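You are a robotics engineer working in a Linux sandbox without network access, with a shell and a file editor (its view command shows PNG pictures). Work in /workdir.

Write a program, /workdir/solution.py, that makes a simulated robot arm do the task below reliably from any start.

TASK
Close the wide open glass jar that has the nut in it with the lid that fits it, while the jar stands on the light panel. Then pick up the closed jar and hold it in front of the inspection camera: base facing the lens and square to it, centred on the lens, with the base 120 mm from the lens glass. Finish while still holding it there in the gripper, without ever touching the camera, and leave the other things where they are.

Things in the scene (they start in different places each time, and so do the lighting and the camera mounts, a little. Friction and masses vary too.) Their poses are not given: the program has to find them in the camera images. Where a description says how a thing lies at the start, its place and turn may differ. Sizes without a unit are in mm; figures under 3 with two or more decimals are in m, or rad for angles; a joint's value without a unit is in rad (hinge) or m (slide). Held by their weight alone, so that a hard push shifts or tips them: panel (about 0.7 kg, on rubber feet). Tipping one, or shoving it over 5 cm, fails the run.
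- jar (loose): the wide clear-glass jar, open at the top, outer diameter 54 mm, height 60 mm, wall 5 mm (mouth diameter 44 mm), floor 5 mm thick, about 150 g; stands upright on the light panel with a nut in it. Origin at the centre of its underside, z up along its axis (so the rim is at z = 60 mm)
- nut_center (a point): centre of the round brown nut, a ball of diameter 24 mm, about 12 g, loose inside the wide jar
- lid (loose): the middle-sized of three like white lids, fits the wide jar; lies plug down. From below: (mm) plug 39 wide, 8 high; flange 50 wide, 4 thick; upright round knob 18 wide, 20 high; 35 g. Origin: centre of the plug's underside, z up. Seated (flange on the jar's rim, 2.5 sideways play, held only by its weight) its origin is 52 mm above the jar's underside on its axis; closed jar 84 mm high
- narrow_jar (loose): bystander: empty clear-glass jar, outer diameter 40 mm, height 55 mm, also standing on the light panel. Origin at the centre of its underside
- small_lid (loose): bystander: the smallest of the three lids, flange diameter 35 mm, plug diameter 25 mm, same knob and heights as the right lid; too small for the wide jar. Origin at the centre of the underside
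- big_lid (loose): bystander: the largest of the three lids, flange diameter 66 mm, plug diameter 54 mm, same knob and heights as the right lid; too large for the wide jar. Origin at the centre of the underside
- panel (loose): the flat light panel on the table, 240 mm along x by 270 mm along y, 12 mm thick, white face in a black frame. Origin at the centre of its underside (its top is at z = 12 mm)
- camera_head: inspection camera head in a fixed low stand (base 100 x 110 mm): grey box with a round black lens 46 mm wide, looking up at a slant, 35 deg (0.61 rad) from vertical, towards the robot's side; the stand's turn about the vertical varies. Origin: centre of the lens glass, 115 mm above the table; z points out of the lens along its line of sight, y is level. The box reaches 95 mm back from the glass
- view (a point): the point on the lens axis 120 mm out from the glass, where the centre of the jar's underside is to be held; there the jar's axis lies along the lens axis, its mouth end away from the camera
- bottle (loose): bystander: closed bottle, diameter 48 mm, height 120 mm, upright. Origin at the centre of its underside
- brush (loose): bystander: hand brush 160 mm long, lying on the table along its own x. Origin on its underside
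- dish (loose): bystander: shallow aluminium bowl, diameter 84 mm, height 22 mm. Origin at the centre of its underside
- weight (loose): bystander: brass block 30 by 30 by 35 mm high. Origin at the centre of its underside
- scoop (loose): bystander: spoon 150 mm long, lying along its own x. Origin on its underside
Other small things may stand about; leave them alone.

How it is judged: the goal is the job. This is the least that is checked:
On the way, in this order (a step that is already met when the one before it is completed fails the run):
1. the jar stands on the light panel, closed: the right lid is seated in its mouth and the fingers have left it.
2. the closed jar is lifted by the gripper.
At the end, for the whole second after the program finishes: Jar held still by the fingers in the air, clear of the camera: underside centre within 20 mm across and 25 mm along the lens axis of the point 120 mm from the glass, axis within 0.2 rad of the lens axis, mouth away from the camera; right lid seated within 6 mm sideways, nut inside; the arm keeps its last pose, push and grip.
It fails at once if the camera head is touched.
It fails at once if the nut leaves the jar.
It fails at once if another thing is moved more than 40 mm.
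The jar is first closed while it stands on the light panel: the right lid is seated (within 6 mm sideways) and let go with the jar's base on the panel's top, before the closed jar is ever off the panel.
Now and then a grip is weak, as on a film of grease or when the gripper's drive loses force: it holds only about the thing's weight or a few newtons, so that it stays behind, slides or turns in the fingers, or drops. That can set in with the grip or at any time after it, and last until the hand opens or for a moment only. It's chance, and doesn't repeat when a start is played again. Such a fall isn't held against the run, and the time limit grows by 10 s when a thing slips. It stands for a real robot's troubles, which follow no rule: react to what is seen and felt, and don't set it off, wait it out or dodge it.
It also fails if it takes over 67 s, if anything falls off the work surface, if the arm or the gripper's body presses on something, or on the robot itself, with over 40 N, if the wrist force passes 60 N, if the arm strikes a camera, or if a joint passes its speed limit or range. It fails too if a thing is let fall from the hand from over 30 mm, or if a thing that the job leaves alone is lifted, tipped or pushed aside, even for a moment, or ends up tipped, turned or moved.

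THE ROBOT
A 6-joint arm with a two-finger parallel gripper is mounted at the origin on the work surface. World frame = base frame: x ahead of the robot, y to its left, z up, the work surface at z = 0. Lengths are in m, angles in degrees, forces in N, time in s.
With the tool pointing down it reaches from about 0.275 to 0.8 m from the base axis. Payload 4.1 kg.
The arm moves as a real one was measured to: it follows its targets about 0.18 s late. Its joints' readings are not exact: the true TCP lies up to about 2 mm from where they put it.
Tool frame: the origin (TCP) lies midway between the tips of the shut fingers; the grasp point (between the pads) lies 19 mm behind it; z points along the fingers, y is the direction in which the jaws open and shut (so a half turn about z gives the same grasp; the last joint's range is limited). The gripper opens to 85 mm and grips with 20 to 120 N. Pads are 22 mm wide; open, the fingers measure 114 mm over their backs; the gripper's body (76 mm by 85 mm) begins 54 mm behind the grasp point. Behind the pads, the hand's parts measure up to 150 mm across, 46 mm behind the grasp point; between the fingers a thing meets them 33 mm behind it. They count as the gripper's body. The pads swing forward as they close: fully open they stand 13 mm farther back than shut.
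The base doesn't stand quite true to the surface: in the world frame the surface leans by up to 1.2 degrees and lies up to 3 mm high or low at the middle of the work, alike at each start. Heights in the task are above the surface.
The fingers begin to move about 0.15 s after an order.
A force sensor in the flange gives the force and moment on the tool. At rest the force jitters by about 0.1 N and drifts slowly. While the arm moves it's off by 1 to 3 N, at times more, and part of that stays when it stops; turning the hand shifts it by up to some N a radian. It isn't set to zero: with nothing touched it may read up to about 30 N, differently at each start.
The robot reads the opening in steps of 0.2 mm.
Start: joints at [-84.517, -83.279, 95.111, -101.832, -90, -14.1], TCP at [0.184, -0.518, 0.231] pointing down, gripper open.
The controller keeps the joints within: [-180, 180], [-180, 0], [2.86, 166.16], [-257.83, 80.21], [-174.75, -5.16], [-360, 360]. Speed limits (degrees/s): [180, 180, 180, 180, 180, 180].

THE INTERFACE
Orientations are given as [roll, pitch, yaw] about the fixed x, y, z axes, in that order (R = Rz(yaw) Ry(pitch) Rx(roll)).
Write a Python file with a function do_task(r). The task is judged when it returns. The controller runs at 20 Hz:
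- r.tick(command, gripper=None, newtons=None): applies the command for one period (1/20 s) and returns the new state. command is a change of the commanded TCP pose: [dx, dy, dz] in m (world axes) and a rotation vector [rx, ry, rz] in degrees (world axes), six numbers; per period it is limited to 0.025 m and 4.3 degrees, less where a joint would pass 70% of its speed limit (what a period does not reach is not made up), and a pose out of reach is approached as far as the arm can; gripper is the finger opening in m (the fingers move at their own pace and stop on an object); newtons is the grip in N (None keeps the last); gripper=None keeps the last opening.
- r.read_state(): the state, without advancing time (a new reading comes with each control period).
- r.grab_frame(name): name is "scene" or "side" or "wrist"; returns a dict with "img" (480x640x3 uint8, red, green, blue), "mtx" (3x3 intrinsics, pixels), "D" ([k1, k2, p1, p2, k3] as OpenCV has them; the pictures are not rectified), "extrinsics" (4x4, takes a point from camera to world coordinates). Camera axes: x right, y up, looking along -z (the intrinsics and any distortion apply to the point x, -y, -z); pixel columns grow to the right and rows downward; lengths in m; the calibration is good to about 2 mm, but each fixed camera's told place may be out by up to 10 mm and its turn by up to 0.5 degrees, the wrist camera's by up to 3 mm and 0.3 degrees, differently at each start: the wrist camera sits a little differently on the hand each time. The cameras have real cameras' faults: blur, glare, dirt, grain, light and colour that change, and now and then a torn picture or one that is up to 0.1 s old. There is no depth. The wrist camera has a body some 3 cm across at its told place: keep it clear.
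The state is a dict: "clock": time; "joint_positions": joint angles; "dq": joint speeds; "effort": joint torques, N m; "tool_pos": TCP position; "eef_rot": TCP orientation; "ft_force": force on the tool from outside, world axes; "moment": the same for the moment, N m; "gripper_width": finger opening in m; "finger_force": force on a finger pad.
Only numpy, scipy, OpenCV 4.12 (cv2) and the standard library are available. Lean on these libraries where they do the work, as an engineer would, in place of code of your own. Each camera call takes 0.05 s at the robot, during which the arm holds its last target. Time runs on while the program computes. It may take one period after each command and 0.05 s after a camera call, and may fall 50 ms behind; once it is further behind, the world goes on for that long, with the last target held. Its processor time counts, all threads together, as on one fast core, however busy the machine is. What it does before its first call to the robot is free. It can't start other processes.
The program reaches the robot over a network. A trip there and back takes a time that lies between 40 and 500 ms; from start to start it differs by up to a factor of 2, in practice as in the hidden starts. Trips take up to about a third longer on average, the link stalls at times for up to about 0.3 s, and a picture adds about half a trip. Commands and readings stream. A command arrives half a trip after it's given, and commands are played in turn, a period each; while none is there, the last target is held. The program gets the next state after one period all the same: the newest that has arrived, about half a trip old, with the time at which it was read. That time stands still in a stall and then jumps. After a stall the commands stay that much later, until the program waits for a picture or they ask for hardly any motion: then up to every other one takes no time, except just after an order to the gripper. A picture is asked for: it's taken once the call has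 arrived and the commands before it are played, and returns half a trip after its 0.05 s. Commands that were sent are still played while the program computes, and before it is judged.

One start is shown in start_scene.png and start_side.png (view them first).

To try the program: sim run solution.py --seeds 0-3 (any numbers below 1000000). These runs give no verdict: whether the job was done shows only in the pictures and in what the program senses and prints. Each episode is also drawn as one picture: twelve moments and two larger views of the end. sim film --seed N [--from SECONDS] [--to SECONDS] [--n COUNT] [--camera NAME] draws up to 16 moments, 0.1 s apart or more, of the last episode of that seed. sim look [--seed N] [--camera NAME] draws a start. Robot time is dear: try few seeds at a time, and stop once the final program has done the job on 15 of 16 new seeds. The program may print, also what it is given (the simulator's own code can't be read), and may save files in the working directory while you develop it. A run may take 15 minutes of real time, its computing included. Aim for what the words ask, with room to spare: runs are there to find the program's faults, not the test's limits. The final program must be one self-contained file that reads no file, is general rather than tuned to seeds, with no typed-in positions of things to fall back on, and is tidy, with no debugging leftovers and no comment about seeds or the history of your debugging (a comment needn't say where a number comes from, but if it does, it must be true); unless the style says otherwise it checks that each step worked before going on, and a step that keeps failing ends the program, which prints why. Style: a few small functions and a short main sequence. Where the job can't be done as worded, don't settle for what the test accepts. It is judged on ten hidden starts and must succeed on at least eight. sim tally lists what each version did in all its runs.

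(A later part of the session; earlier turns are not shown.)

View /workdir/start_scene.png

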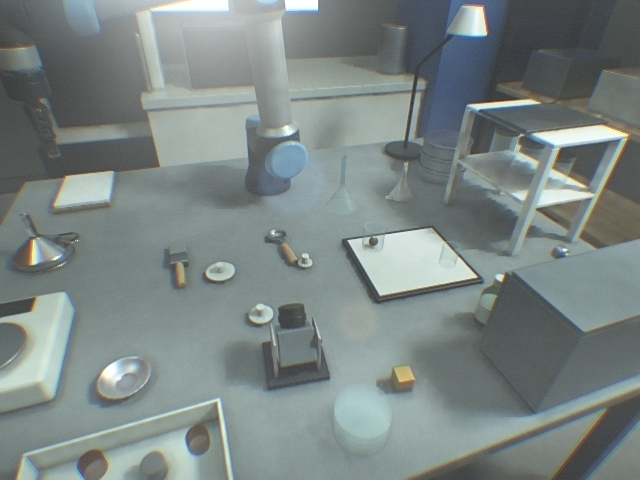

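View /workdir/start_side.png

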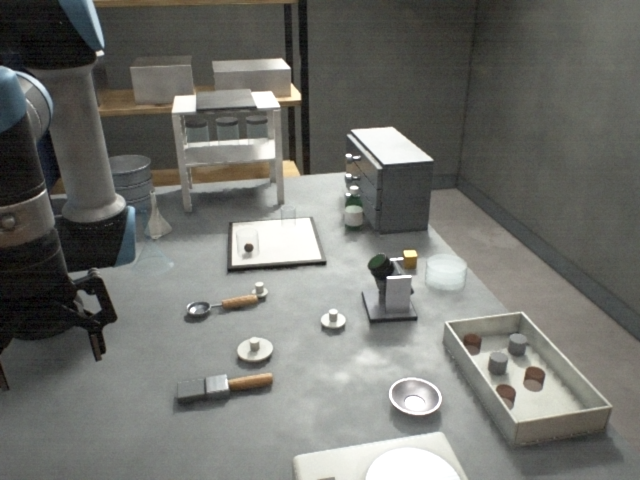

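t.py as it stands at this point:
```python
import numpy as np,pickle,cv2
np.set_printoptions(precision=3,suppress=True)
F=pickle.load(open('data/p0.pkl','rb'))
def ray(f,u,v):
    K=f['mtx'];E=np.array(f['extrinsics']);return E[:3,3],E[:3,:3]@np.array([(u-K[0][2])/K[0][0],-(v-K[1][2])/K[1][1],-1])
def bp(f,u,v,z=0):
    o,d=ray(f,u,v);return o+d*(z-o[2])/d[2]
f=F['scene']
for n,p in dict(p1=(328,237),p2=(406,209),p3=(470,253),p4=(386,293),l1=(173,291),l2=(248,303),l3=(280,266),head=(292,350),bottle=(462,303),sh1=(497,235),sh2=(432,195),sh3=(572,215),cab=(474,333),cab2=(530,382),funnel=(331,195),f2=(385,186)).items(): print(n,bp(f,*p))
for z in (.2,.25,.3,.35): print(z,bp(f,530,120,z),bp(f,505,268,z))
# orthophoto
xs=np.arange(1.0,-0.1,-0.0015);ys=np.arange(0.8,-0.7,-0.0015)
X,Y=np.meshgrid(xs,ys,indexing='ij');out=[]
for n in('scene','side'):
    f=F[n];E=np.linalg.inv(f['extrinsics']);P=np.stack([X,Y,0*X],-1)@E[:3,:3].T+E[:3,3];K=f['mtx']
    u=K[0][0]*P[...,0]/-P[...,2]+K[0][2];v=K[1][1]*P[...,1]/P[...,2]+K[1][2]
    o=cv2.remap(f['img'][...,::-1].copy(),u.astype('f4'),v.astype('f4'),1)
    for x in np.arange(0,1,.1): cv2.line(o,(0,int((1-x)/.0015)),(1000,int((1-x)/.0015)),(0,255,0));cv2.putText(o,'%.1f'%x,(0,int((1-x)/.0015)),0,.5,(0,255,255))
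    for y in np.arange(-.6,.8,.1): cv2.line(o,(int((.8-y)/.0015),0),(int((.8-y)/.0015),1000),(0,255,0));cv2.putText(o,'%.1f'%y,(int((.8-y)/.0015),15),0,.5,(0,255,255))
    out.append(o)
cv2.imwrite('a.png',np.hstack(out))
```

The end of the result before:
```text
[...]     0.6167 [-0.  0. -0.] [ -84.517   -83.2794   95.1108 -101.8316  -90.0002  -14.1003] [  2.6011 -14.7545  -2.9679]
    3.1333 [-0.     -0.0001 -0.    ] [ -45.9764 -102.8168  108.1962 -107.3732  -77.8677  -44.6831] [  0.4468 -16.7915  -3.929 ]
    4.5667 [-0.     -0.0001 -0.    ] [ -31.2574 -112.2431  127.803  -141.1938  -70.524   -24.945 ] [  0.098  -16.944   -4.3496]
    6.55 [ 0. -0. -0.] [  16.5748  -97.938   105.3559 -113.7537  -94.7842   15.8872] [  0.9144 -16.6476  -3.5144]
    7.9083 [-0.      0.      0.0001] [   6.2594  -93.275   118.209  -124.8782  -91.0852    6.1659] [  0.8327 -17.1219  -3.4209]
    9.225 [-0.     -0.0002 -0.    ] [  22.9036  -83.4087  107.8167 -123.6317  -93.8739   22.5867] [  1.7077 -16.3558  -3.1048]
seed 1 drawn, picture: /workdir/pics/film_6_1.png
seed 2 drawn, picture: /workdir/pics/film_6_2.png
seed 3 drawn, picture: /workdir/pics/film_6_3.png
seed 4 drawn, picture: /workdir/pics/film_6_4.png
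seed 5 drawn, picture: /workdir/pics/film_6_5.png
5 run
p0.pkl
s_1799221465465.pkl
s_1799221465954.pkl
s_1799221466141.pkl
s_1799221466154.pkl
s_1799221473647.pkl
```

```bash
cd /workdir; python3 -c "
import cv2,numpy as np,pickle,glob
D=[pickle.load(open(f,'rb')) for f in sorted(glob.glob('data/s_*'))]
for d in D: print(d[0]['s']['ft_force'],d[2]['mtx'].ravel(),d[2]['D'],d[0]['D'],d[1]['D'])
cv2.imwrite('a.png',np.vstack([np.hstack([d[k]['img'][...,::-1] for k in (2,3,4)]) for d in D[:3]]))
cv2.imwrite('b.png',np.vstack([np.hstack([d[k]['img'][...,::-1] for k in (2,3,4)]) for d in D[3:]]))
cv2.imwrite('c.png',np.vstack([np.hstack([d[k]['img'][...,::-1] for k in (5,6)]) for d in D[:3]]))
"
```

View /workdir/a.png

View /workdir/b.png

View /workdir/c.png

```text
[  1.81509178 -12.3498345   -5.55455851] [493.37   0.   316.42   0.   493.37 217.2    0.     0.     1.  ] [0. 0. 0. 0. 0.] [0. 0. 0. 0. 0.] [0. 0. 0. 0. 0.]
[-15.32274323  -1.48558557  -4.50726314] [493.37   0.   316.42   0.   493.37 217.2    0.     0.     1.  ] [0. 0. 0. 0. 0.] [0. 0. 0. 0. 0.] [0. 0. 0. 0. 0.]
[ -0.39481432  -4.63888947 -18.21730123] [493.37   0.   316.42   0.   493.37 217.2    0.     0.     1.  ] [0. 0. 0. 0. 0.] [0. 0. 0. 0. 0.] [0. 0. 0. 0. 0.]
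[6.06041966 0.02026514 1.04622157] [493.37   0.   316.42   0.   493.37 217.2    0.     0.     1.  ] [0. 0. 0. 0. 0.] [0. 0. 0. 0. 0.] [0. 0. 0. 0. 0.]
[  2.81515249 -14.77125803  -3.06346663] [493.37   0.   316.42   0.   493.37 217.2    0.     0.     1.  ] [0. 0. 0. 0. 0.] [0. 0. 0. 0. 0.] [0. 0. 0. 0. 0.]
```

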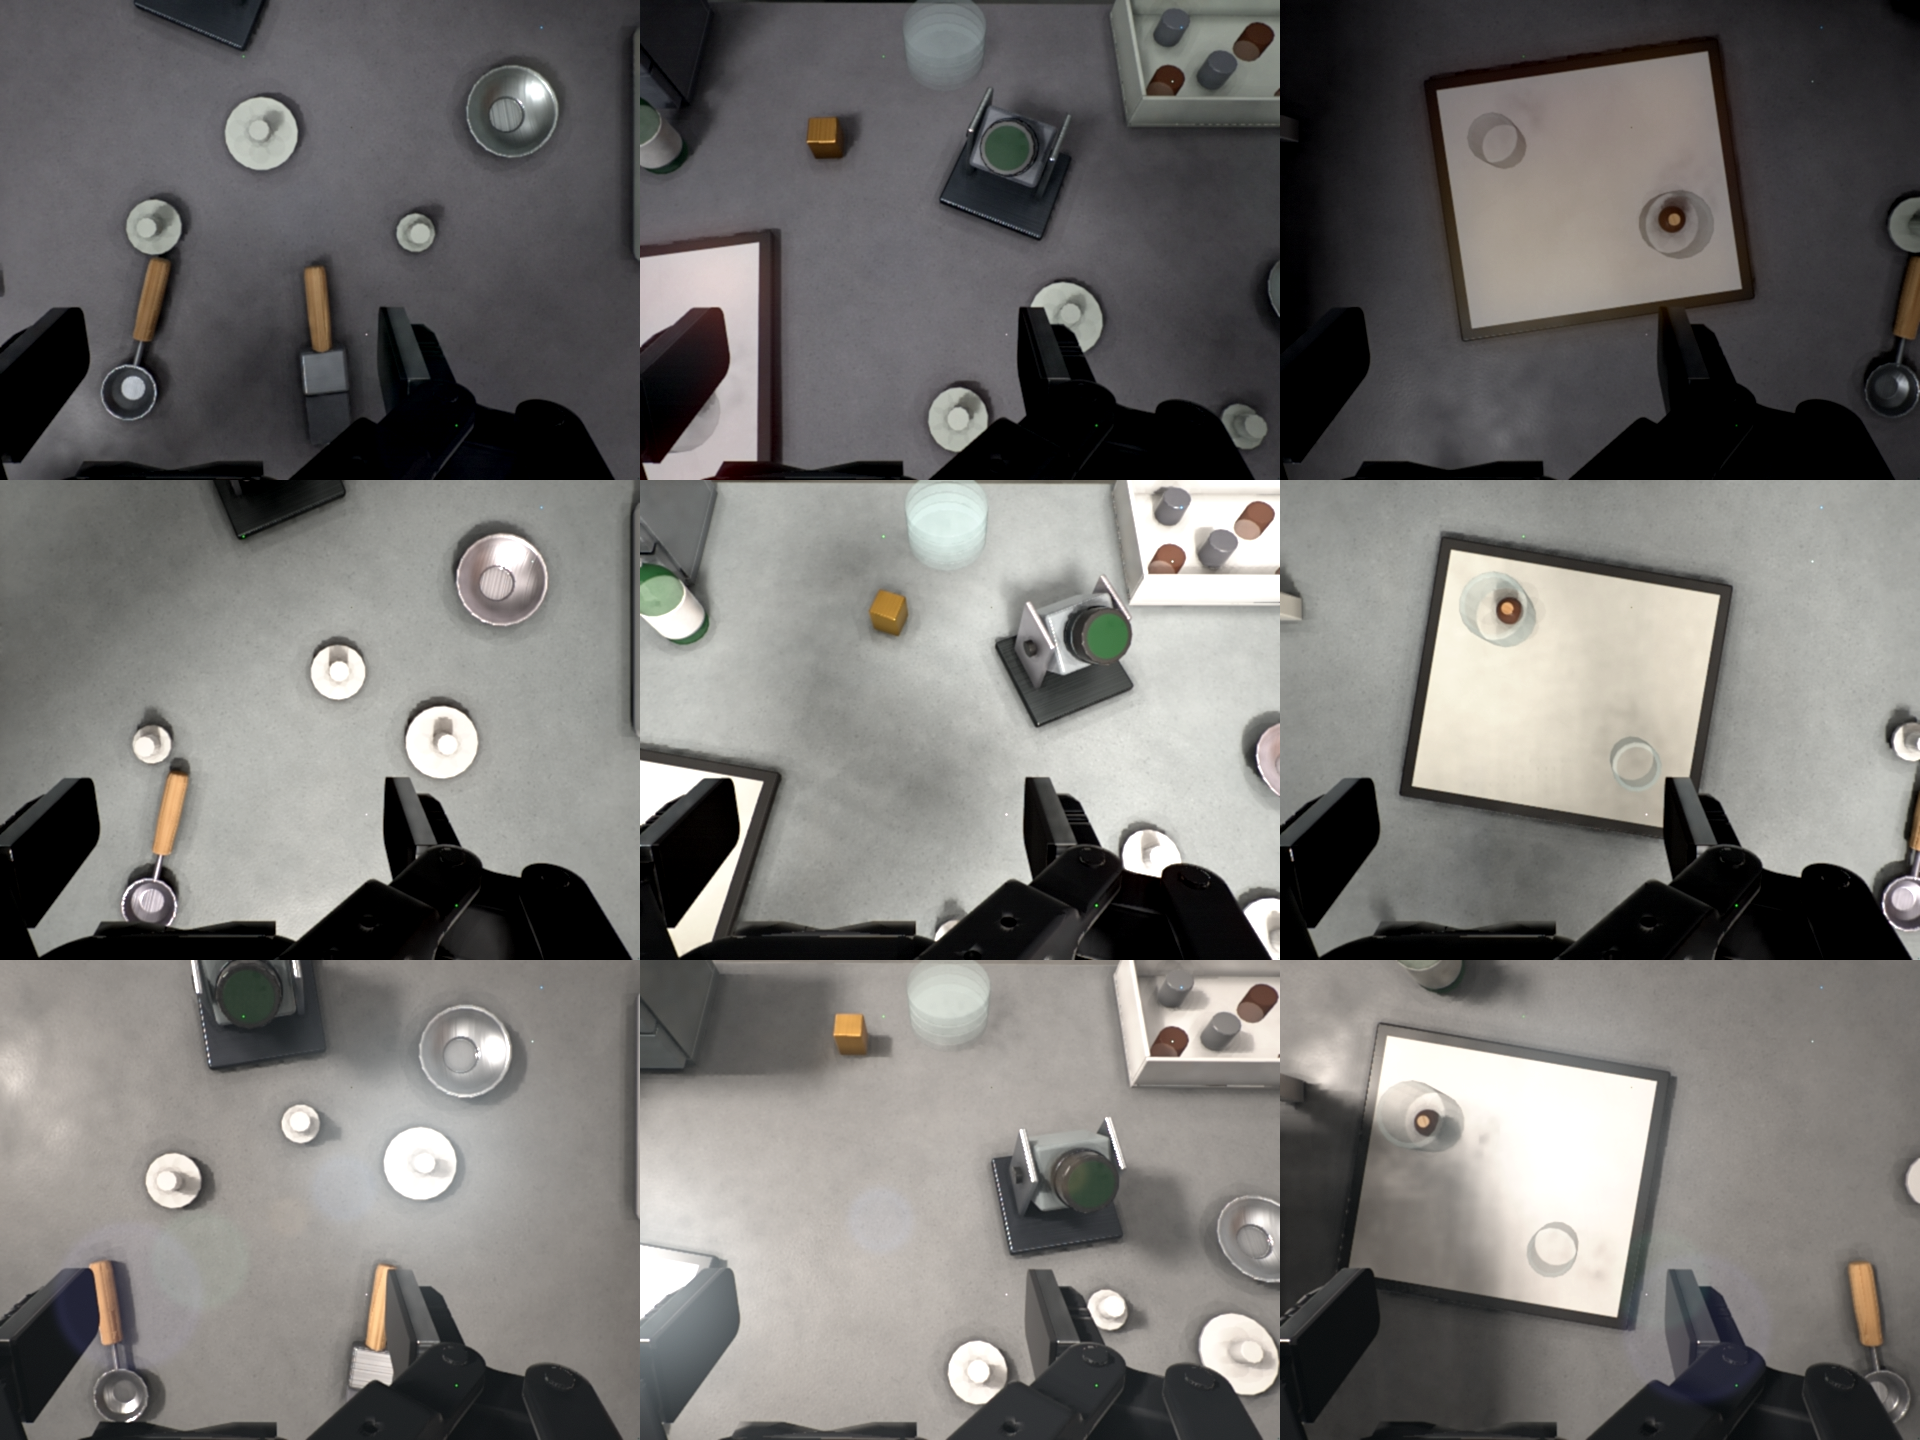

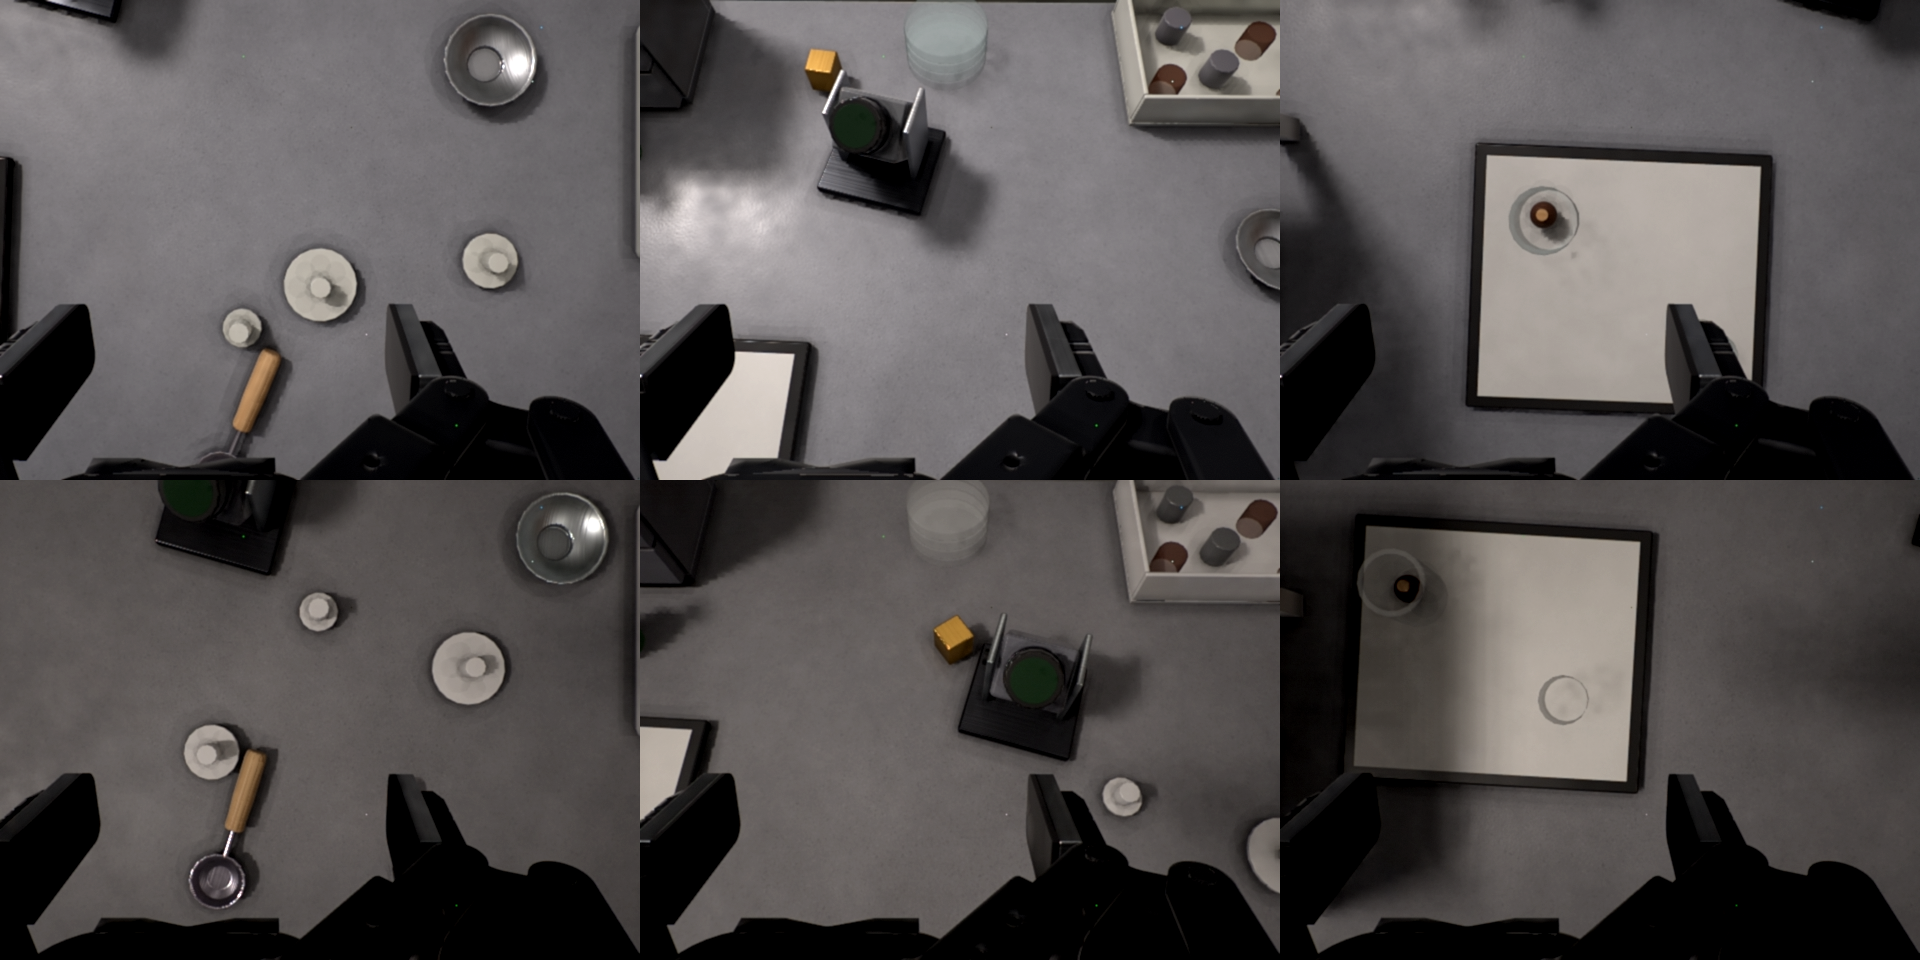

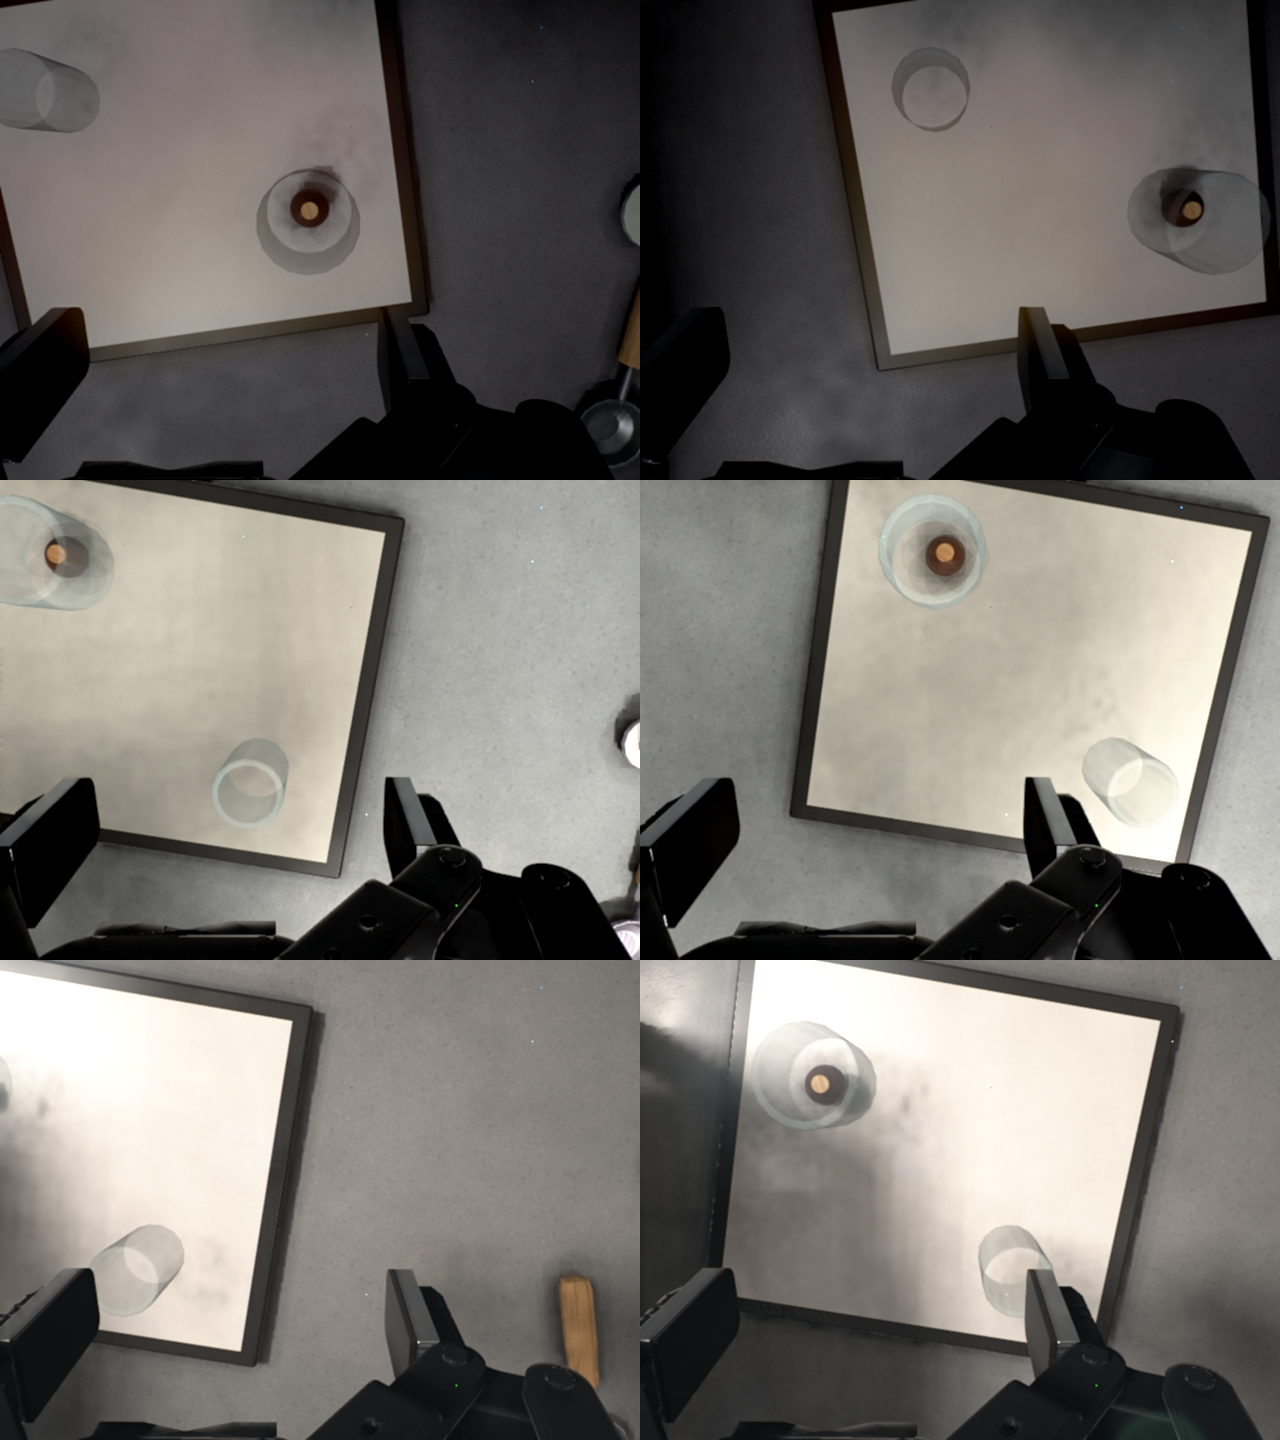

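```bash
cd /workdir; python3 -c "
import cv2,numpy as np,pickle,glob
D=[pickle.load(open(f,'rb')) for f in sorted(glob.glob('data/s_*'))]
def crop(im,u,v,h=80,z=4):
    p=cv2.getRectSubPix(im[...,::-1].copy(),(2*h,2*h),(u,v));p=cv2.normalize(p,None,0,255,cv2.NORM_MINMAX);p=(255*(p/255.)**.6).astype('u1');return cv2.resize(p,None,fx=z,fy=z,interpolation=cv2.INTER_CUBIC)
H=[crop(d[3]['img'],*c) for d,c in zip(D,[(368,163),(428,170),(420,218),(240,140),(385,205)])]
cv2.imwrite('a.png',np.vstack([np.hstack(H[:3]),np.hstack(H[3:]+[crop(D[2][2]['img'],260,60)])]))
J=[crop(D[0][5]['img'],310,220),crop(D[1][6]['img'],293,75),crop(D[2][6]['img'],175,115),crop(D[3][6]['img'],330,180),crop(D[4][6]['img'],150,90),crop(D[3][5]['img'],150,180)]
cv2.imwrite('b.png',np.vstack([np.hstack(J[:3]),np.hstack(J[3:])]))
"
```

View /workdir/a.png

View /workdir/b.png

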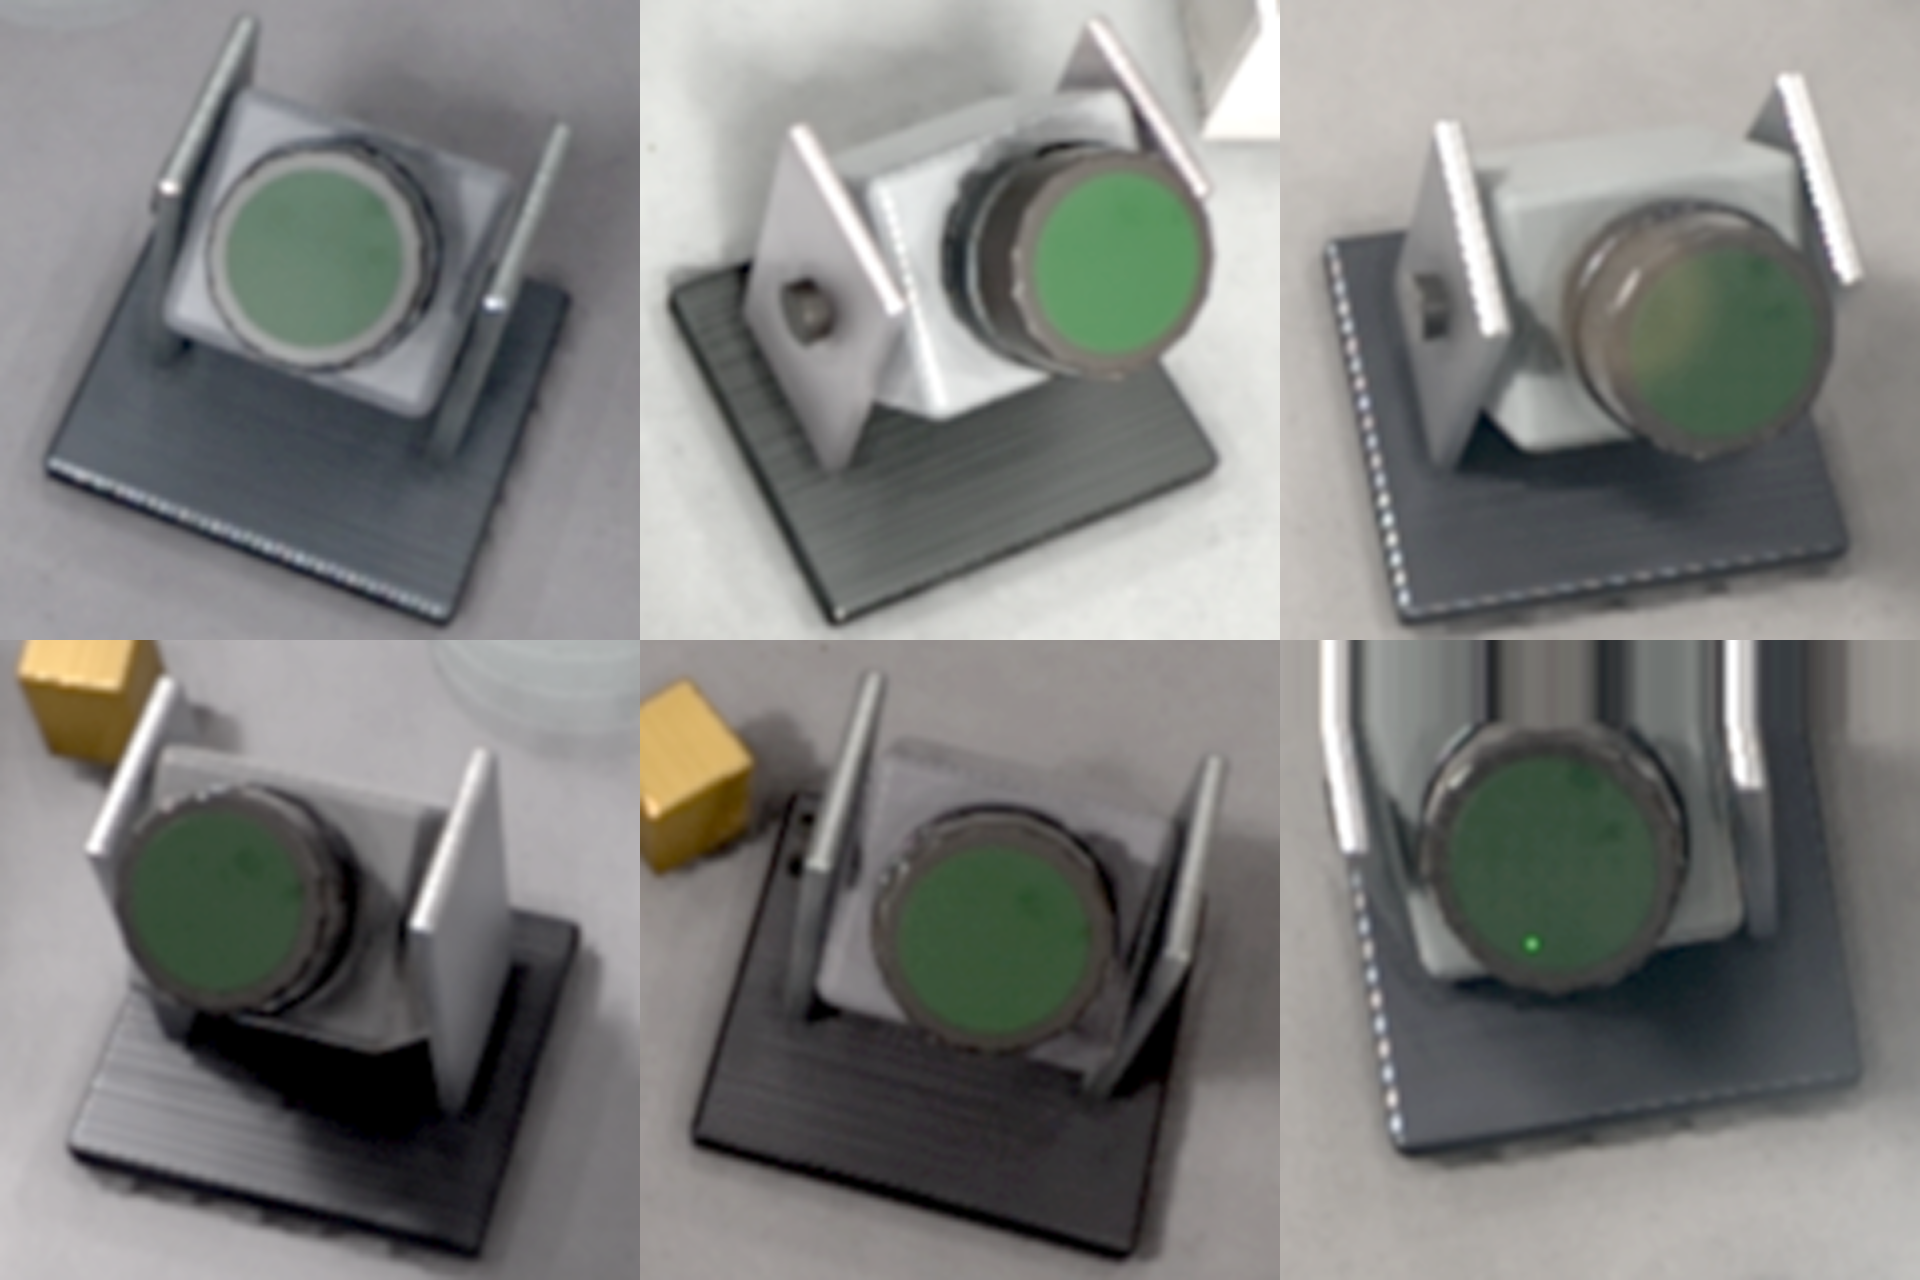

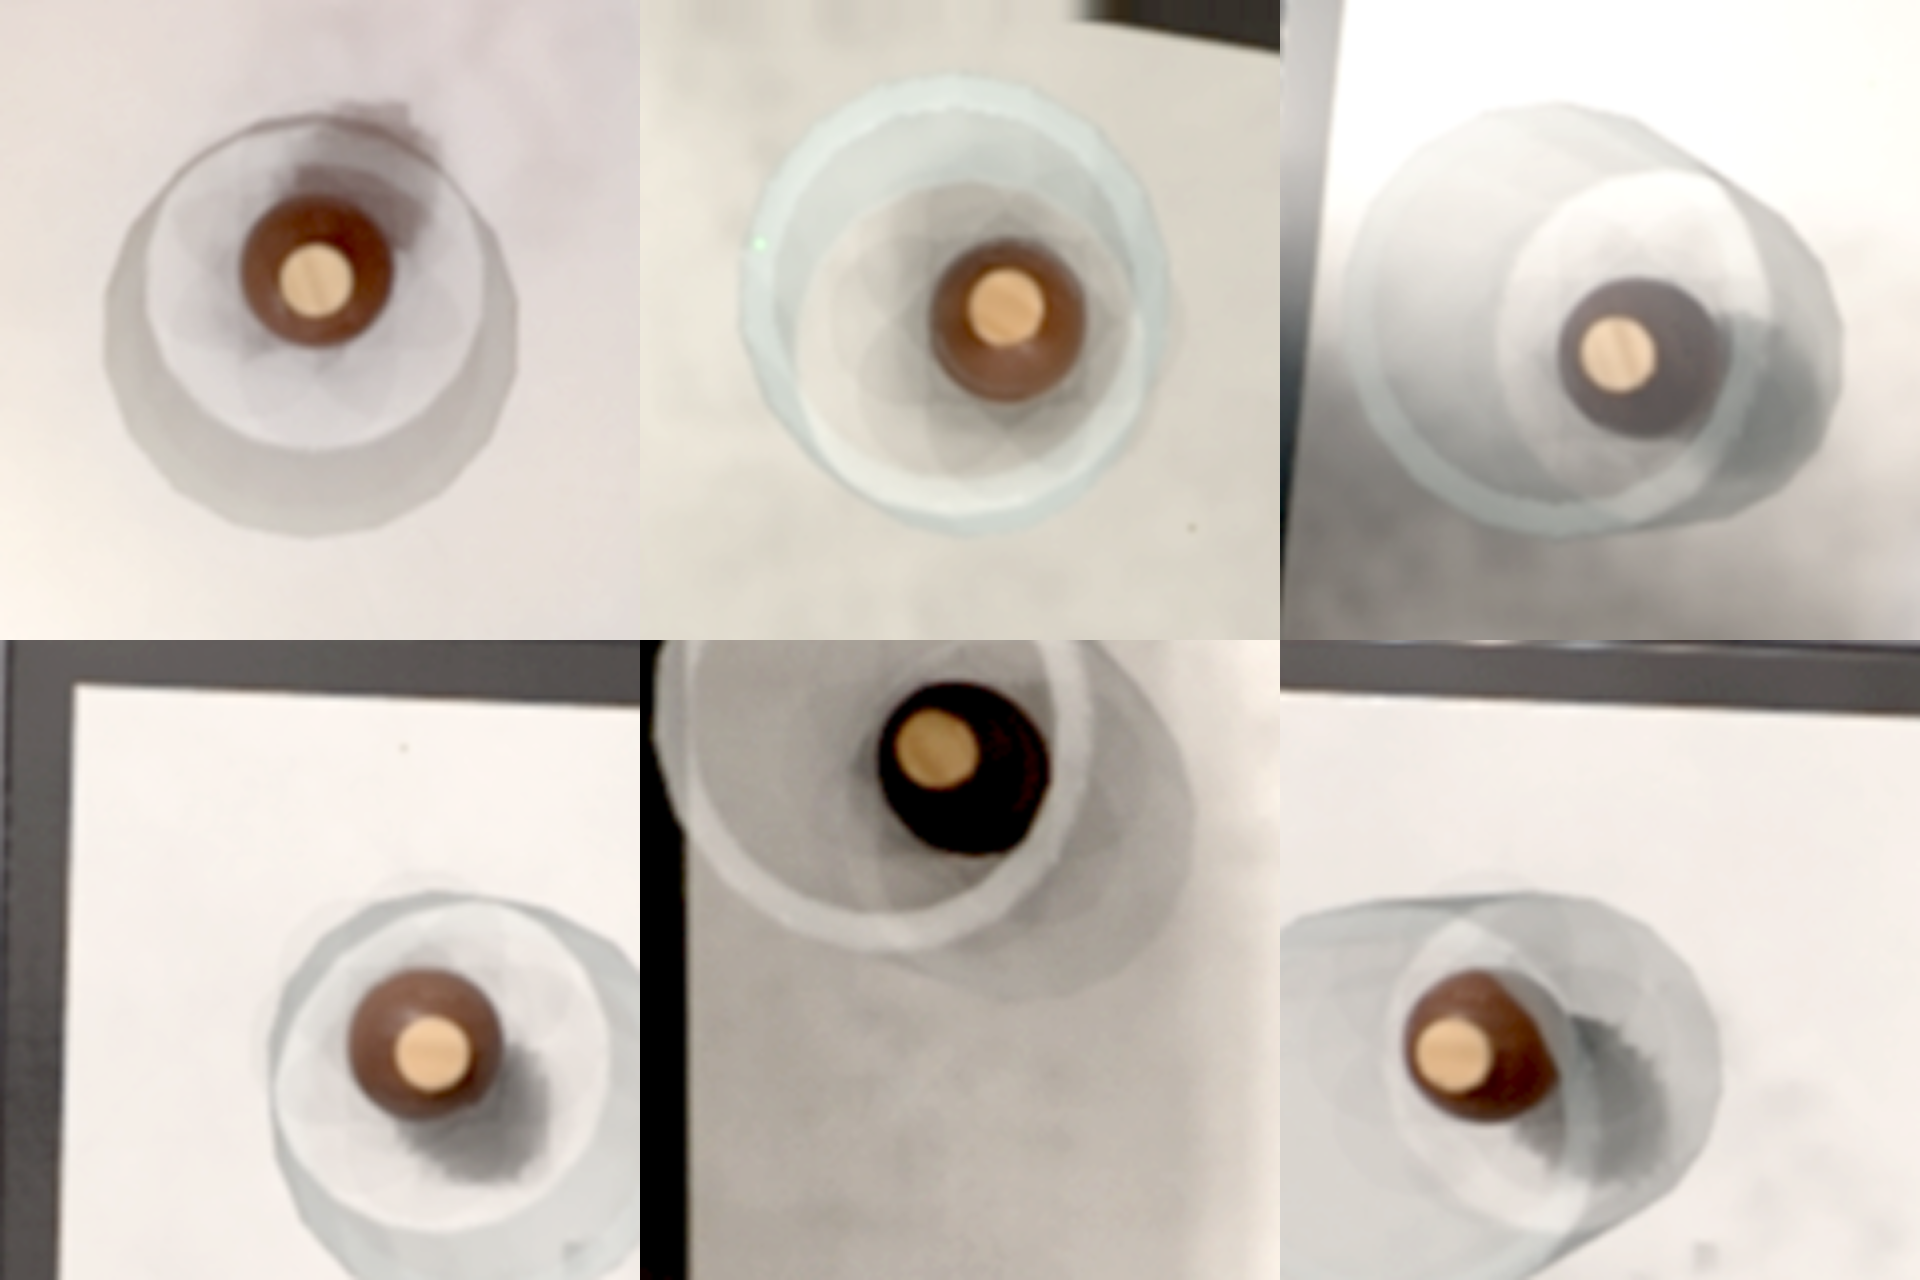

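```bash
cd /workdir; cat > vis.py <<'E'
import cv2, numpy as np
from scipy.optimize import minimize
from scipy.spatial.transform import Rotation as Rot
cv2.setNumThreads(1)
MM=1e-3
class View:
    def __init__(s, frame):
        s.K=np.array(frame['mtx'],float); E=np.array(frame['extrinsics'],float)
        s.eye=E[:3,3]; s.R=E[:3,:3]*[1,-1,-1]
        s.rgb=cv2.GaussianBlur(np.sqrt(cv2.medianBlur(frame['img'],3).astype('f4')+4),(0,0),1.0)
        gx,gy=(cv2.Sobel(s.rgb,-1,*d,scale=1/8) for d in((1,0),(0,1)))
        one=np.ones((1,3),'f4')
        xx,yy,xy=(cv2.transform(a,one) for a in (gx*gx,gy*gy,gx*gy))
        power=xx+yy
        norm=cv2.dilate(power,np.ones((5,5)))+4*np.median(power[::4,::4])+1e-4
        s.edges=np.dstack([(xx-yy)/norm,2*xy/norm])
        s.soft=cv2.GaussianBlur(s.edges,(0,0),1.5)
    def project(s,P):
        q=(P-s.eye)@(s.K@s.R.T).T
        return (q[...,:2]/q[...,2:]).astype('f4')
    def on_plane(s,uv,z):
        d=np.c_[uv,np.ones(len(uv))]@np.linalg.inv(s.K).T@s.R.T
        return s.eye+d*((z-s.eye[2])/d[:,2:])
E
cat > t.py <<'E'
from vis import *
import pickle,glob
np.set_printoptions(precision=4,suppress=True)
D=[pickle.load(open(f,'rb')) for f in sorted(glob.glob('data/s_*'))]
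C=[(368,163),(428,170),(420,218),(240,140),(385,205)]
# hand-picked points in the zoomed crops: lens, base front-left, front-right, plate L front, L back, R front, R back
Z=[[(314,257),(47,460),(450,618),(168,187),(247,18),(496,302),(563,127)],
[(478,260),(195,618),(578,460),(256,310),(158,128),(565,192),(452,20)],
[(440,345),(122,612),(570,545),(218,332),(164,124),(574,280),(508,76)],
[(218,262),(68,505),(482,605),(97,212),(167,40),(422,288),(486,112)],
[(352,298),(52,495),(497,612),(180,224),(237,35),(538,312),(577,120)]]
from scipy.optimize import least_squares
V=[View(d[3]) for d in D]
UV=[(np.array(z)+.5)/4-.5-79.5+c for z,c in zip(Z,C)]
def res(p,show=False):
    bx,by,bz,pf,pb,py,pz=p[:7];z0=p[7];out=[]
    M=np.array([[0,0,.115],[bx,by,bz],[bx,-by,bz],[pf,py,pz],[pb,py,pz],[pf,-py,pz],[pb,-py,pz]])
    for i,(v,uv) in enumerate(zip(V,UV)):
        x,y,a=p[8+3*i:11+3*i]
        P=Rot.from_euler('z',a).apply(M)+[x,y,z0]
        q=(P-v.eye)@(v.K@v.R.T).T
        out.append((q[:,:2]/q[:,2:]-uv).ravel())
    return np.r_[np.concatenate(out),(bz-.01)*1e3,z0*200]
s=least_squares(res,[-.01,.055,.01,.02,.06,.035,.1,0]+[.66,-.1,0]*5)
print(s.x[:8]*1e3,s.x[8:].reshape(-1,3),s.fun.std())
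E
python3 t.py
```

```text
[-17.1405  53.684    9.8876  15.856   63.3897  36.8861  96.3591   0.8658] [[ 0.6722 -0.1014 -0.3981]
 [ 0.665  -0.1813  0.4029]
 [ 0.6063 -0.162   0.159 ]
 [ 0.6931  0.0217 -0.2558]
 [ 0.6256 -0.1208 -0.278 ]] 0.4917260348584563
```

```bash
cd /workdir; cat > vis.py <<'E'
import cv2, numpy as np
from scipy.optimize import minimize
from scipy.spatial.transform import Rotation as Rot
cv2.setNumThreads(1)
MM=1e-3
LENS_TILT=np.radians(35)
def circle(radius,z,n):
    a=np.arange(n)*2*np.pi/n
    return np.stack([np.c_[radius*np.cos(a),radius*np.sin(a),np.full(n,z)]*MM, np.c_[-np.sin(a),np.cos(a),0*a]])
def line(a,b,n):
    d=np.subtract(b,a)
    return np.stack([np.linspace(a,b,n)*MM,np.tile(d/np.linalg.norm(d),(n,1))])
def join(*p): return np.concatenate(p,1)
def lens_ring(r,n):
    c=circle(r,0,n)@Rot.from_euler('y',-LENS_TILT).as_matrix().T
    c[0,:,2]+=.115
    return c
LID=join(circle(25,11.5,72),circle(9,32,24))
JAR=join(circle(26.7,60,72),circle(22,60,36),circle(26.7,0,54))
LENS=join(lens_ring(18.5,48),lens_ring(23,48))
HEAD=join(LENS,line((-18,-50,8),(-18,50,8),36),*[line((-15,y,8),(35,y,8),18) for y in(-55,55)],*[line((18,y,96),(61,y,96),12) for y in(-39,-35,35,39)])
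NUT=circle(12,29,48)
class View:
    def __init__(s, frame):
        s.K=np.array(frame['mtx'],float); E=np.array(frame['extrinsics'],float)
        s.eye=E[:3,3]; s.R=E[:3,:3]*[1,-1,-1]
        s.rgb=cv2.GaussianBlur(np.sqrt(cv2.medianBlur(frame['img'],3).astype('f4')+4),(0,0),1.0)
        gx,gy=(cv2.Sobel(s.rgb,-1,*d,scale=1/8) for d in((1,0),(0,1)))
        one=np.ones((1,3),'f4')
        xx,yy,xy=(cv2.transform(a,one) for a in (gx*gx,gy*gy,gx*gy))
        power=xx+yy
        norm=cv2.dilate(power,np.ones((5,5)))+4*np.median(power[::4,::4])+1e-4
        s.edges=np.dstack([(xx-yy)/norm,2*xy/norm])
        s.soft=cv2.GaussianBlur(s.edges,(0,0),1.5)
    def project(s,places,points):
        M=(s.K@s.R.T).T
        a,b=((places-s.eye)@M).astype('f4'),(points@M).astype('f4')
        u,v,w=(a[:,None,i]+b[:,i] for i in range(3))
        return u/w,v/w
    def on_plane(s,uv,z):
        d=np.c_[uv,np.ones(len(uv))]@np.linalg.inv(s.K).T@s.R.T
        return s.eye+d*((z-s.eye[2])/d[:,2:])
    def match(s,shape,places,soft=False):
        u,v=s.project(places,shape[0]); du,dv=s.project(places,shape[0]+MM*shape[1]); du-=u;dv-=v
        e=cv2.remap(s.soft if soft else s.edges,u,v,cv2.INTER_LINEAR)
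        return ((e[...,0]*(dv*dv-du*du)-2*e[...,1]*du*dv)/(du*du+dv*dv+1e-9)).mean(1)
    def colour(s,ring,place):
        return cv2.remap(s.rgb,*s.project(place[None],ring[0]),cv2.INTER_LINEAR,borderMode=cv2.BORDER_REPLICATE)[0]
    def spots(s,shape,z,count=8):
        u,v=np.meshgrid(np.arange(0,640,3),np.arange(0,400,3))
        mid=shape[0].mean(0)
        places=s.on_plane(np.c_[u.ravel(),v.ravel()],z+mid[2])-mid
        sc=s.match(shape[:,::3],places,True).reshape(u.shape)
        pk=np.flatnonzero(sc==cv2.dilate(sc,np.ones((9,9))))
        return places[pk[np.argsort(-sc.ravel()[pk])[:count]]]
def turned(shape,yaw): return shape@Rot.from_euler('z',yaw).as_matrix().T
def grid(c,reach,step):
    ax=[np.arange(-round(r/step),round(r/step)+1)*step for r in reach]
    return c+MM*np.stack(np.meshgrid(*ax),-1).reshape(-1,3)
def fit(views,shape,place,reach,fine=True):
    steps=((2,True),(.7,False),(.2,False))
    for step,soft in steps[:3 if fine else 2]:
        G=grid(place,reach,step); sc=np.mean([v.match(shape[:,::2] if soft else shape,G,soft) for v in views],0)
        place=G[sc.argmax()]; reach=np.minimum(reach,step*1.2)
    return place,sc.max()
def draw(v,im,shape,p,c=(0,0,255)):
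    u,w=v.project(p[None],shape[0])
    for a,b in zip(u[0],w[0]):
        if 0<=a<639 and 0<=b<479: im[int(b+.5),int(a+.5)]=c
E
cat > t.py <<'E'
from vis import *
import pickle,glob,time
np.set_printoptions(precision=4,suppress=True)
D=[pickle.load(open(f,'rb')) for f in sorted(glob.glob('data/s_*'))]
for d in D:
    t=time.process_time();V=[View(f) for f in d[2:]];print('=====',(time.process_time()-t)/5)
    t=time.process_time();L=[]
    for i,v in enumerate(V[:3]):
        for p in v.spots(LID,0,5):
            p,s=fit([v],LID,p,(4,4,8),False)
            con=np.log(np.percentile(v.colour(circle(20,12,24),p).min(1),30)/np.median(v.colour(circle(31,12,24),p).min(1)))
            L.append((round(s,2),round(con,2),i,p))
    L.sort(key=lambda a:-a[0]);print('lid',time.process_time()-t,*L[:4],sep='\n ')
    t=time.process_time();L=[]
    for i,v in enumerate(V[:3]):
        for p in v.spots(NUT,.012,8):
            p,sn=fit([v],NUT,p,(2,2,0),False)
            a,b=np.median(v.colour(circle(9,29,24),p),0),np.median(v.colour(circle(17,29,24),p),0)
            q,s=fit([v],JAR,p,(12,12,0),False)
            L.append((round(s,2),round(sn,2),np.log(b/a).round(2),i,q))
    L.sort(key=lambda a:-a[0]-a[1]);print('jar',time.process_time()-t,*L[:4],sep='\n ')
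    q=L[0][-1]
    for r in (26.2,26.7,27.2):
        print(r,fit(V[2:],join(circle(r,60,72),circle(22,60,36),circle(r,0,54)),q,(6,6,10)))
    t=time.process_time();L=[]
    for i,v in enumerate(V[:3]):
        for p in v.spots(LENS,0,4):
            p,s=fit([v],LENS,p,(4,4,0),False)
            a=np.median(v.colour(lens_ring(12,24),p),0)
            best=max(((*fit([v],turned(HEAD,y),p,(2,2,0),False)[::-1],y) for y in np.arange(-.8,.81,.1)),key=lambda a:a[0])
            L.append((round(best[0],2),round(s,2),round(np.log(a[1]/max(a[0],a[2])),2),i,best[1],round(best[2],2)))
    L.sort(key=lambda a:-a[0]);print('head',time.process_time()-t,*L[:4],sep='\n ')
E
python3 t.py | sed 's/np.float[0-9]*//g; s/array//g; s/, dtype=float32//'
```

```text
===== 0.009976659999999993
lid
 0.06391463999999991
 ((0.74), (0.35), 0, ([ 0.4727, -0.0634, -0.0027]))
 ((0.44), (-0.01), 2, ([ 0.476 ,  0.159 , -0.0101]))
 ((0.43), (-0.14), 1, ([ 0.7304, -0.115 ,  0.0081]))
 ((0.36), (-0.32), 2, ([ 0.3256, -0.0331,  0.0034]))
jar
 0.041744768999999904
 ((0.61), (0.64), ([0.42, 0.67, 0.97]), 2, ([0.476 , 0.1634, 0.012 ]))
 ((0.29), (0.48), ([-0.24, -0.27, -0.28]), 0, ([ 0.5671, -0.3742,  0.012 ]))
 ((0.21), (0.52), ([-0.21, -0.21, -0.21]), 0, ([ 0.5706, -0.3852,  0.012 ]))
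 ((0.18), (0.48), ([-0.29, -0.32, -0.27]), 0, ([ 0.4669, -0.296 ,  0.012 ]))
26.2 (([0.4755, 0.1638, 0.0132]), (0.4540553))
26.7 (([0.4758, 0.1634, 0.0123]), (0.52400404))
27.2 (([0.4758, 0.163 , 0.0107]), (0.49612093))
head
 0.11185468999999992
 ((0.52), (0.43), (0.11), 1, ([ 0.6724, -0.1014,  0.    ]), (-0.4))
 ((0.21), (0.36), (0.01), 0, ([ 0.558 , -0.3581,  0.    ]), (-0.3))
 ((0.21), (0.39), (-0.1), 2, ([0.4799, 0.1714, 0.    ]), (-0.0))
 ((0.2), (0.31), (0.02), 0, ([ 0.4753, -0.0988,  0.    ]), (0.8))
===== 0.007533328000000017
lid
 0.04886053000000001
 ((0.76), (0.22), 0, ([ 0.5043, -0.2312, -0.0067]))
 ((0.38), (-0.11), 1, ([ 0.7239, -0.2147,  0.0094]))
 ((0.36), (-0.8), 1, ([ 0.5055, -0.2299, -0.0014]))
 ((0.35), (-0.0), 1, ([0.7717, 0.2555, 0.0061]))
jar
 0.038441610000000015
 ((0.52), (0.64), ([0.35, 0.53, 0.62]), 2, ([0.5533, 0.3097, 0.012 ]))
 ((0.44), (0.35), ([0.03, 0.05, 0.06]), 0, ([ 0.5021, -0.2288,  0.012 ]))
 ((0.27), (0.47), ([-0.18, -0.2 , -0.2 ]), 0, ([ 0.5818, -0.3608,  0.012 ]))
 ((0.22), (0.34), ([0.03, 0.05, 0.05]), 0, ([ 0.4432, -0.315 ,  0.012 ]))
26.2 (([0.5524, 0.3095, 0.0133]), (0.34573784))
26.7 (([0.5528, 0.3099, 0.0123]), (0.38134763))
27.2 (([0.5531, 0.3102, 0.0114]), (0.36350882))
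head
 0.09652816000000009
 ((0.53), (0.42), (0.23), 1, ([ 0.664 , -0.1823,  0.    ]), (0.4))
 ((0.22), (0.44), (-0.0), 0, ([ 0.4953, -0.2261,  0.    ]), (-0.2))
 ((0.19), (0.32), (-0.08), 1, ([ 0.6875, -0.0057,  0.    ]), (-0.8))
 ((0.19), (0.28), (-0.02), 2, ([0.4339, 0.1952, 0.    ]), (-0.2))
===== 0.005381236000000023
lid
 0.04898994999999995
 ((0.75), (0.27), 0, ([ 0.4782, -0.0802, -0.0059]))
 ((0.37), (-0.1), 2, ([ 0.4152,  0.2691, -0.0094]))
 ((0.37), (-0.18), 2, ([0.5319, 0.3707, 0.0101]))
 ((0.3), (0.3), 1, ([ 0.4877, -0.302 ,  0.0101]))
jar
 0.03879558999999988
 ((0.4), (0.58), ([0.27, 0.32, 0.34]), 2, ([0.5316, 0.3744, 0.012 ]))
 ((0.26), (0.47), ([-0.01, -0.  , -0.  ]), 0, ([ 0.5829, -0.337 ,  0.012 ]))
 ((0.34), (0.36), ([0.08, 0.09, 0.09]), 0, ([ 0.4782, -0.0995,  0.012 ]))
 ((0.19), (0.44), ([-0.22, -0.21, -0.2 ]), 0, ([ 0.5263, -0.2063,  0.012 ]))
26.2 (([0.5298, 0.3728, 0.0178]), (0.2489342))
26.7 (([0.5305, 0.3742, 0.0132]), (0.2671657))
27.2 (([0.5311, 0.3757, 0.0087]), (0.2549527))
head
 0.09836698999999993
 ((0.36), (0.32), (0.11), 1, ([ 0.6073, -0.1626,  0.    ]), (0.2))
 ((0.31), (0.35), (0.1), 0, ([ 0.6083, -0.1647,  0.    ]), (0.2))
 ((0.22), (0.34), (-0.02), 0, ([ 0.4772, -0.1168,  0.    ]), (0.3))
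 ((0.21), (0.27), (-0.02), 2, ([0.4294, 0.2606, 0.    ]), (0.8))
===== 0.0052909500000000165
lid
 0.04983781999999981
 ((0.78), (0.25), 0, ([ 0.442 , -0.3699, -0.0046]))
 ((0.48), (-0.03), 2, ([0.4806, 0.2725, 0.0053]))
 ((0.35), (-0.24), 1, ([0.7582, 0.0477, 0.0074]))
 ((0.3), (0.19), 0, ([ 0.6133, -0.3803,  0.0101]))
jar
 0.03904952000000006
 ((0.54), (0.54), ([0.61, 0.9 , 1.09]), 2, ([0.479 , 0.2706, 0.012 ]))
 ((0.29), (0.5), ([0.08, 0.08, 0.08]), 0, ([ 0.4461, -0.3473,  0.012 ]))
 ((0.28), (0.49), ([-0.24, -0.25, -0.25]), 0, ([ 0.599 , -0.3559,  0.012 ]))
 ((0.18), (0.55), ([-0.27, -0.27, -0.28]), 0, ([ 0.5996, -0.3664,  0.012 ]))
26.2 (([0.4786, 0.2702, 0.0156]), (0.45727202))
26.7 (([0.4786, 0.2704, 0.0147]), (0.5232818))
27.2 (([0.4788, 0.2706, 0.0133]), (0.46766642))
head
 0.10033439
 ((0.39), (0.37), (0.23), 1, ([0.6951, 0.0238, 0.    ]), (-0.3))
 ((0.22), (0.32), (-0.02), 0, ([ 0.4481, -0.3316,  0.    ]), (-0.8))
 ((0.2), (0.3), (-0.02), 0, ([ 0.4517, -0.3323,  0.    ]), (-0.8))
 ((0.19), (0.31), (-0.02), 1, ([ 0.6092, -0.0603,  0.    ]), (0.5))
===== 0.005241798000000042
lid
 0.04953907999999996
 ((0.76), (0.29), 0, ([ 0.431 , -0.1153, -0.0059]))
 ((0.49), (-0.08), 2, ([0.5839, 0.4112, 0.0087]))
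 ((0.48), (-0.07), 1, ([ 0.6776, -0.1397, -0.0053]))
 ((0.35), (-0.33), 0, ([ 0.3138, -0.1213,  0.008 ]))
jar
 0.03873374000000007
 ((0.57), (0.63), ([1.16, 1.21, 1.2 ]), 2, ([0.5717, 0.3896, 0.012 ]))
 ((0.33), (0.53), ([0.08, 0.09, 0.09]), 0, ([ 0.5051, -0.3371,  0.012 ]))
 ((0.26), (0.5), ([-0.02, -0.03, -0.04]), 0, ([ 0.6045, -0.4132,  0.012 ]))
 ((0.41), (0.3), ([0.1 , 0.1 , 0.11]), 2, ([0.5716, 0.3884, 0.012 ]))
26.2 (([0.5699, 0.3878, 0.0172]), (0.3031641))
26.7 (([0.5704, 0.3885, 0.0151]), (0.30074915))
27.2 (([0.5717, 0.3909, 0.0089]), (0.2913408))
head
 0.09770235000000005
 ((0.53), (0.43), (0.26), 1, ([ 0.6277, -0.1201,  0.    ]), (-0.3))
 ((0.24), (0.37), (-0.03), 2, ([0.4798, 0.2459, 0.    ]), (0.2))
 ((0.21), (0.38), (-0.01), 0, ([ 0.5919, -0.387 ,  0.    ]), (-0.6))
 ((0.19), (0.35), (-0.03), 0, ([ 0.4446, -0.138 ,  0.    ]), (0.8))
```

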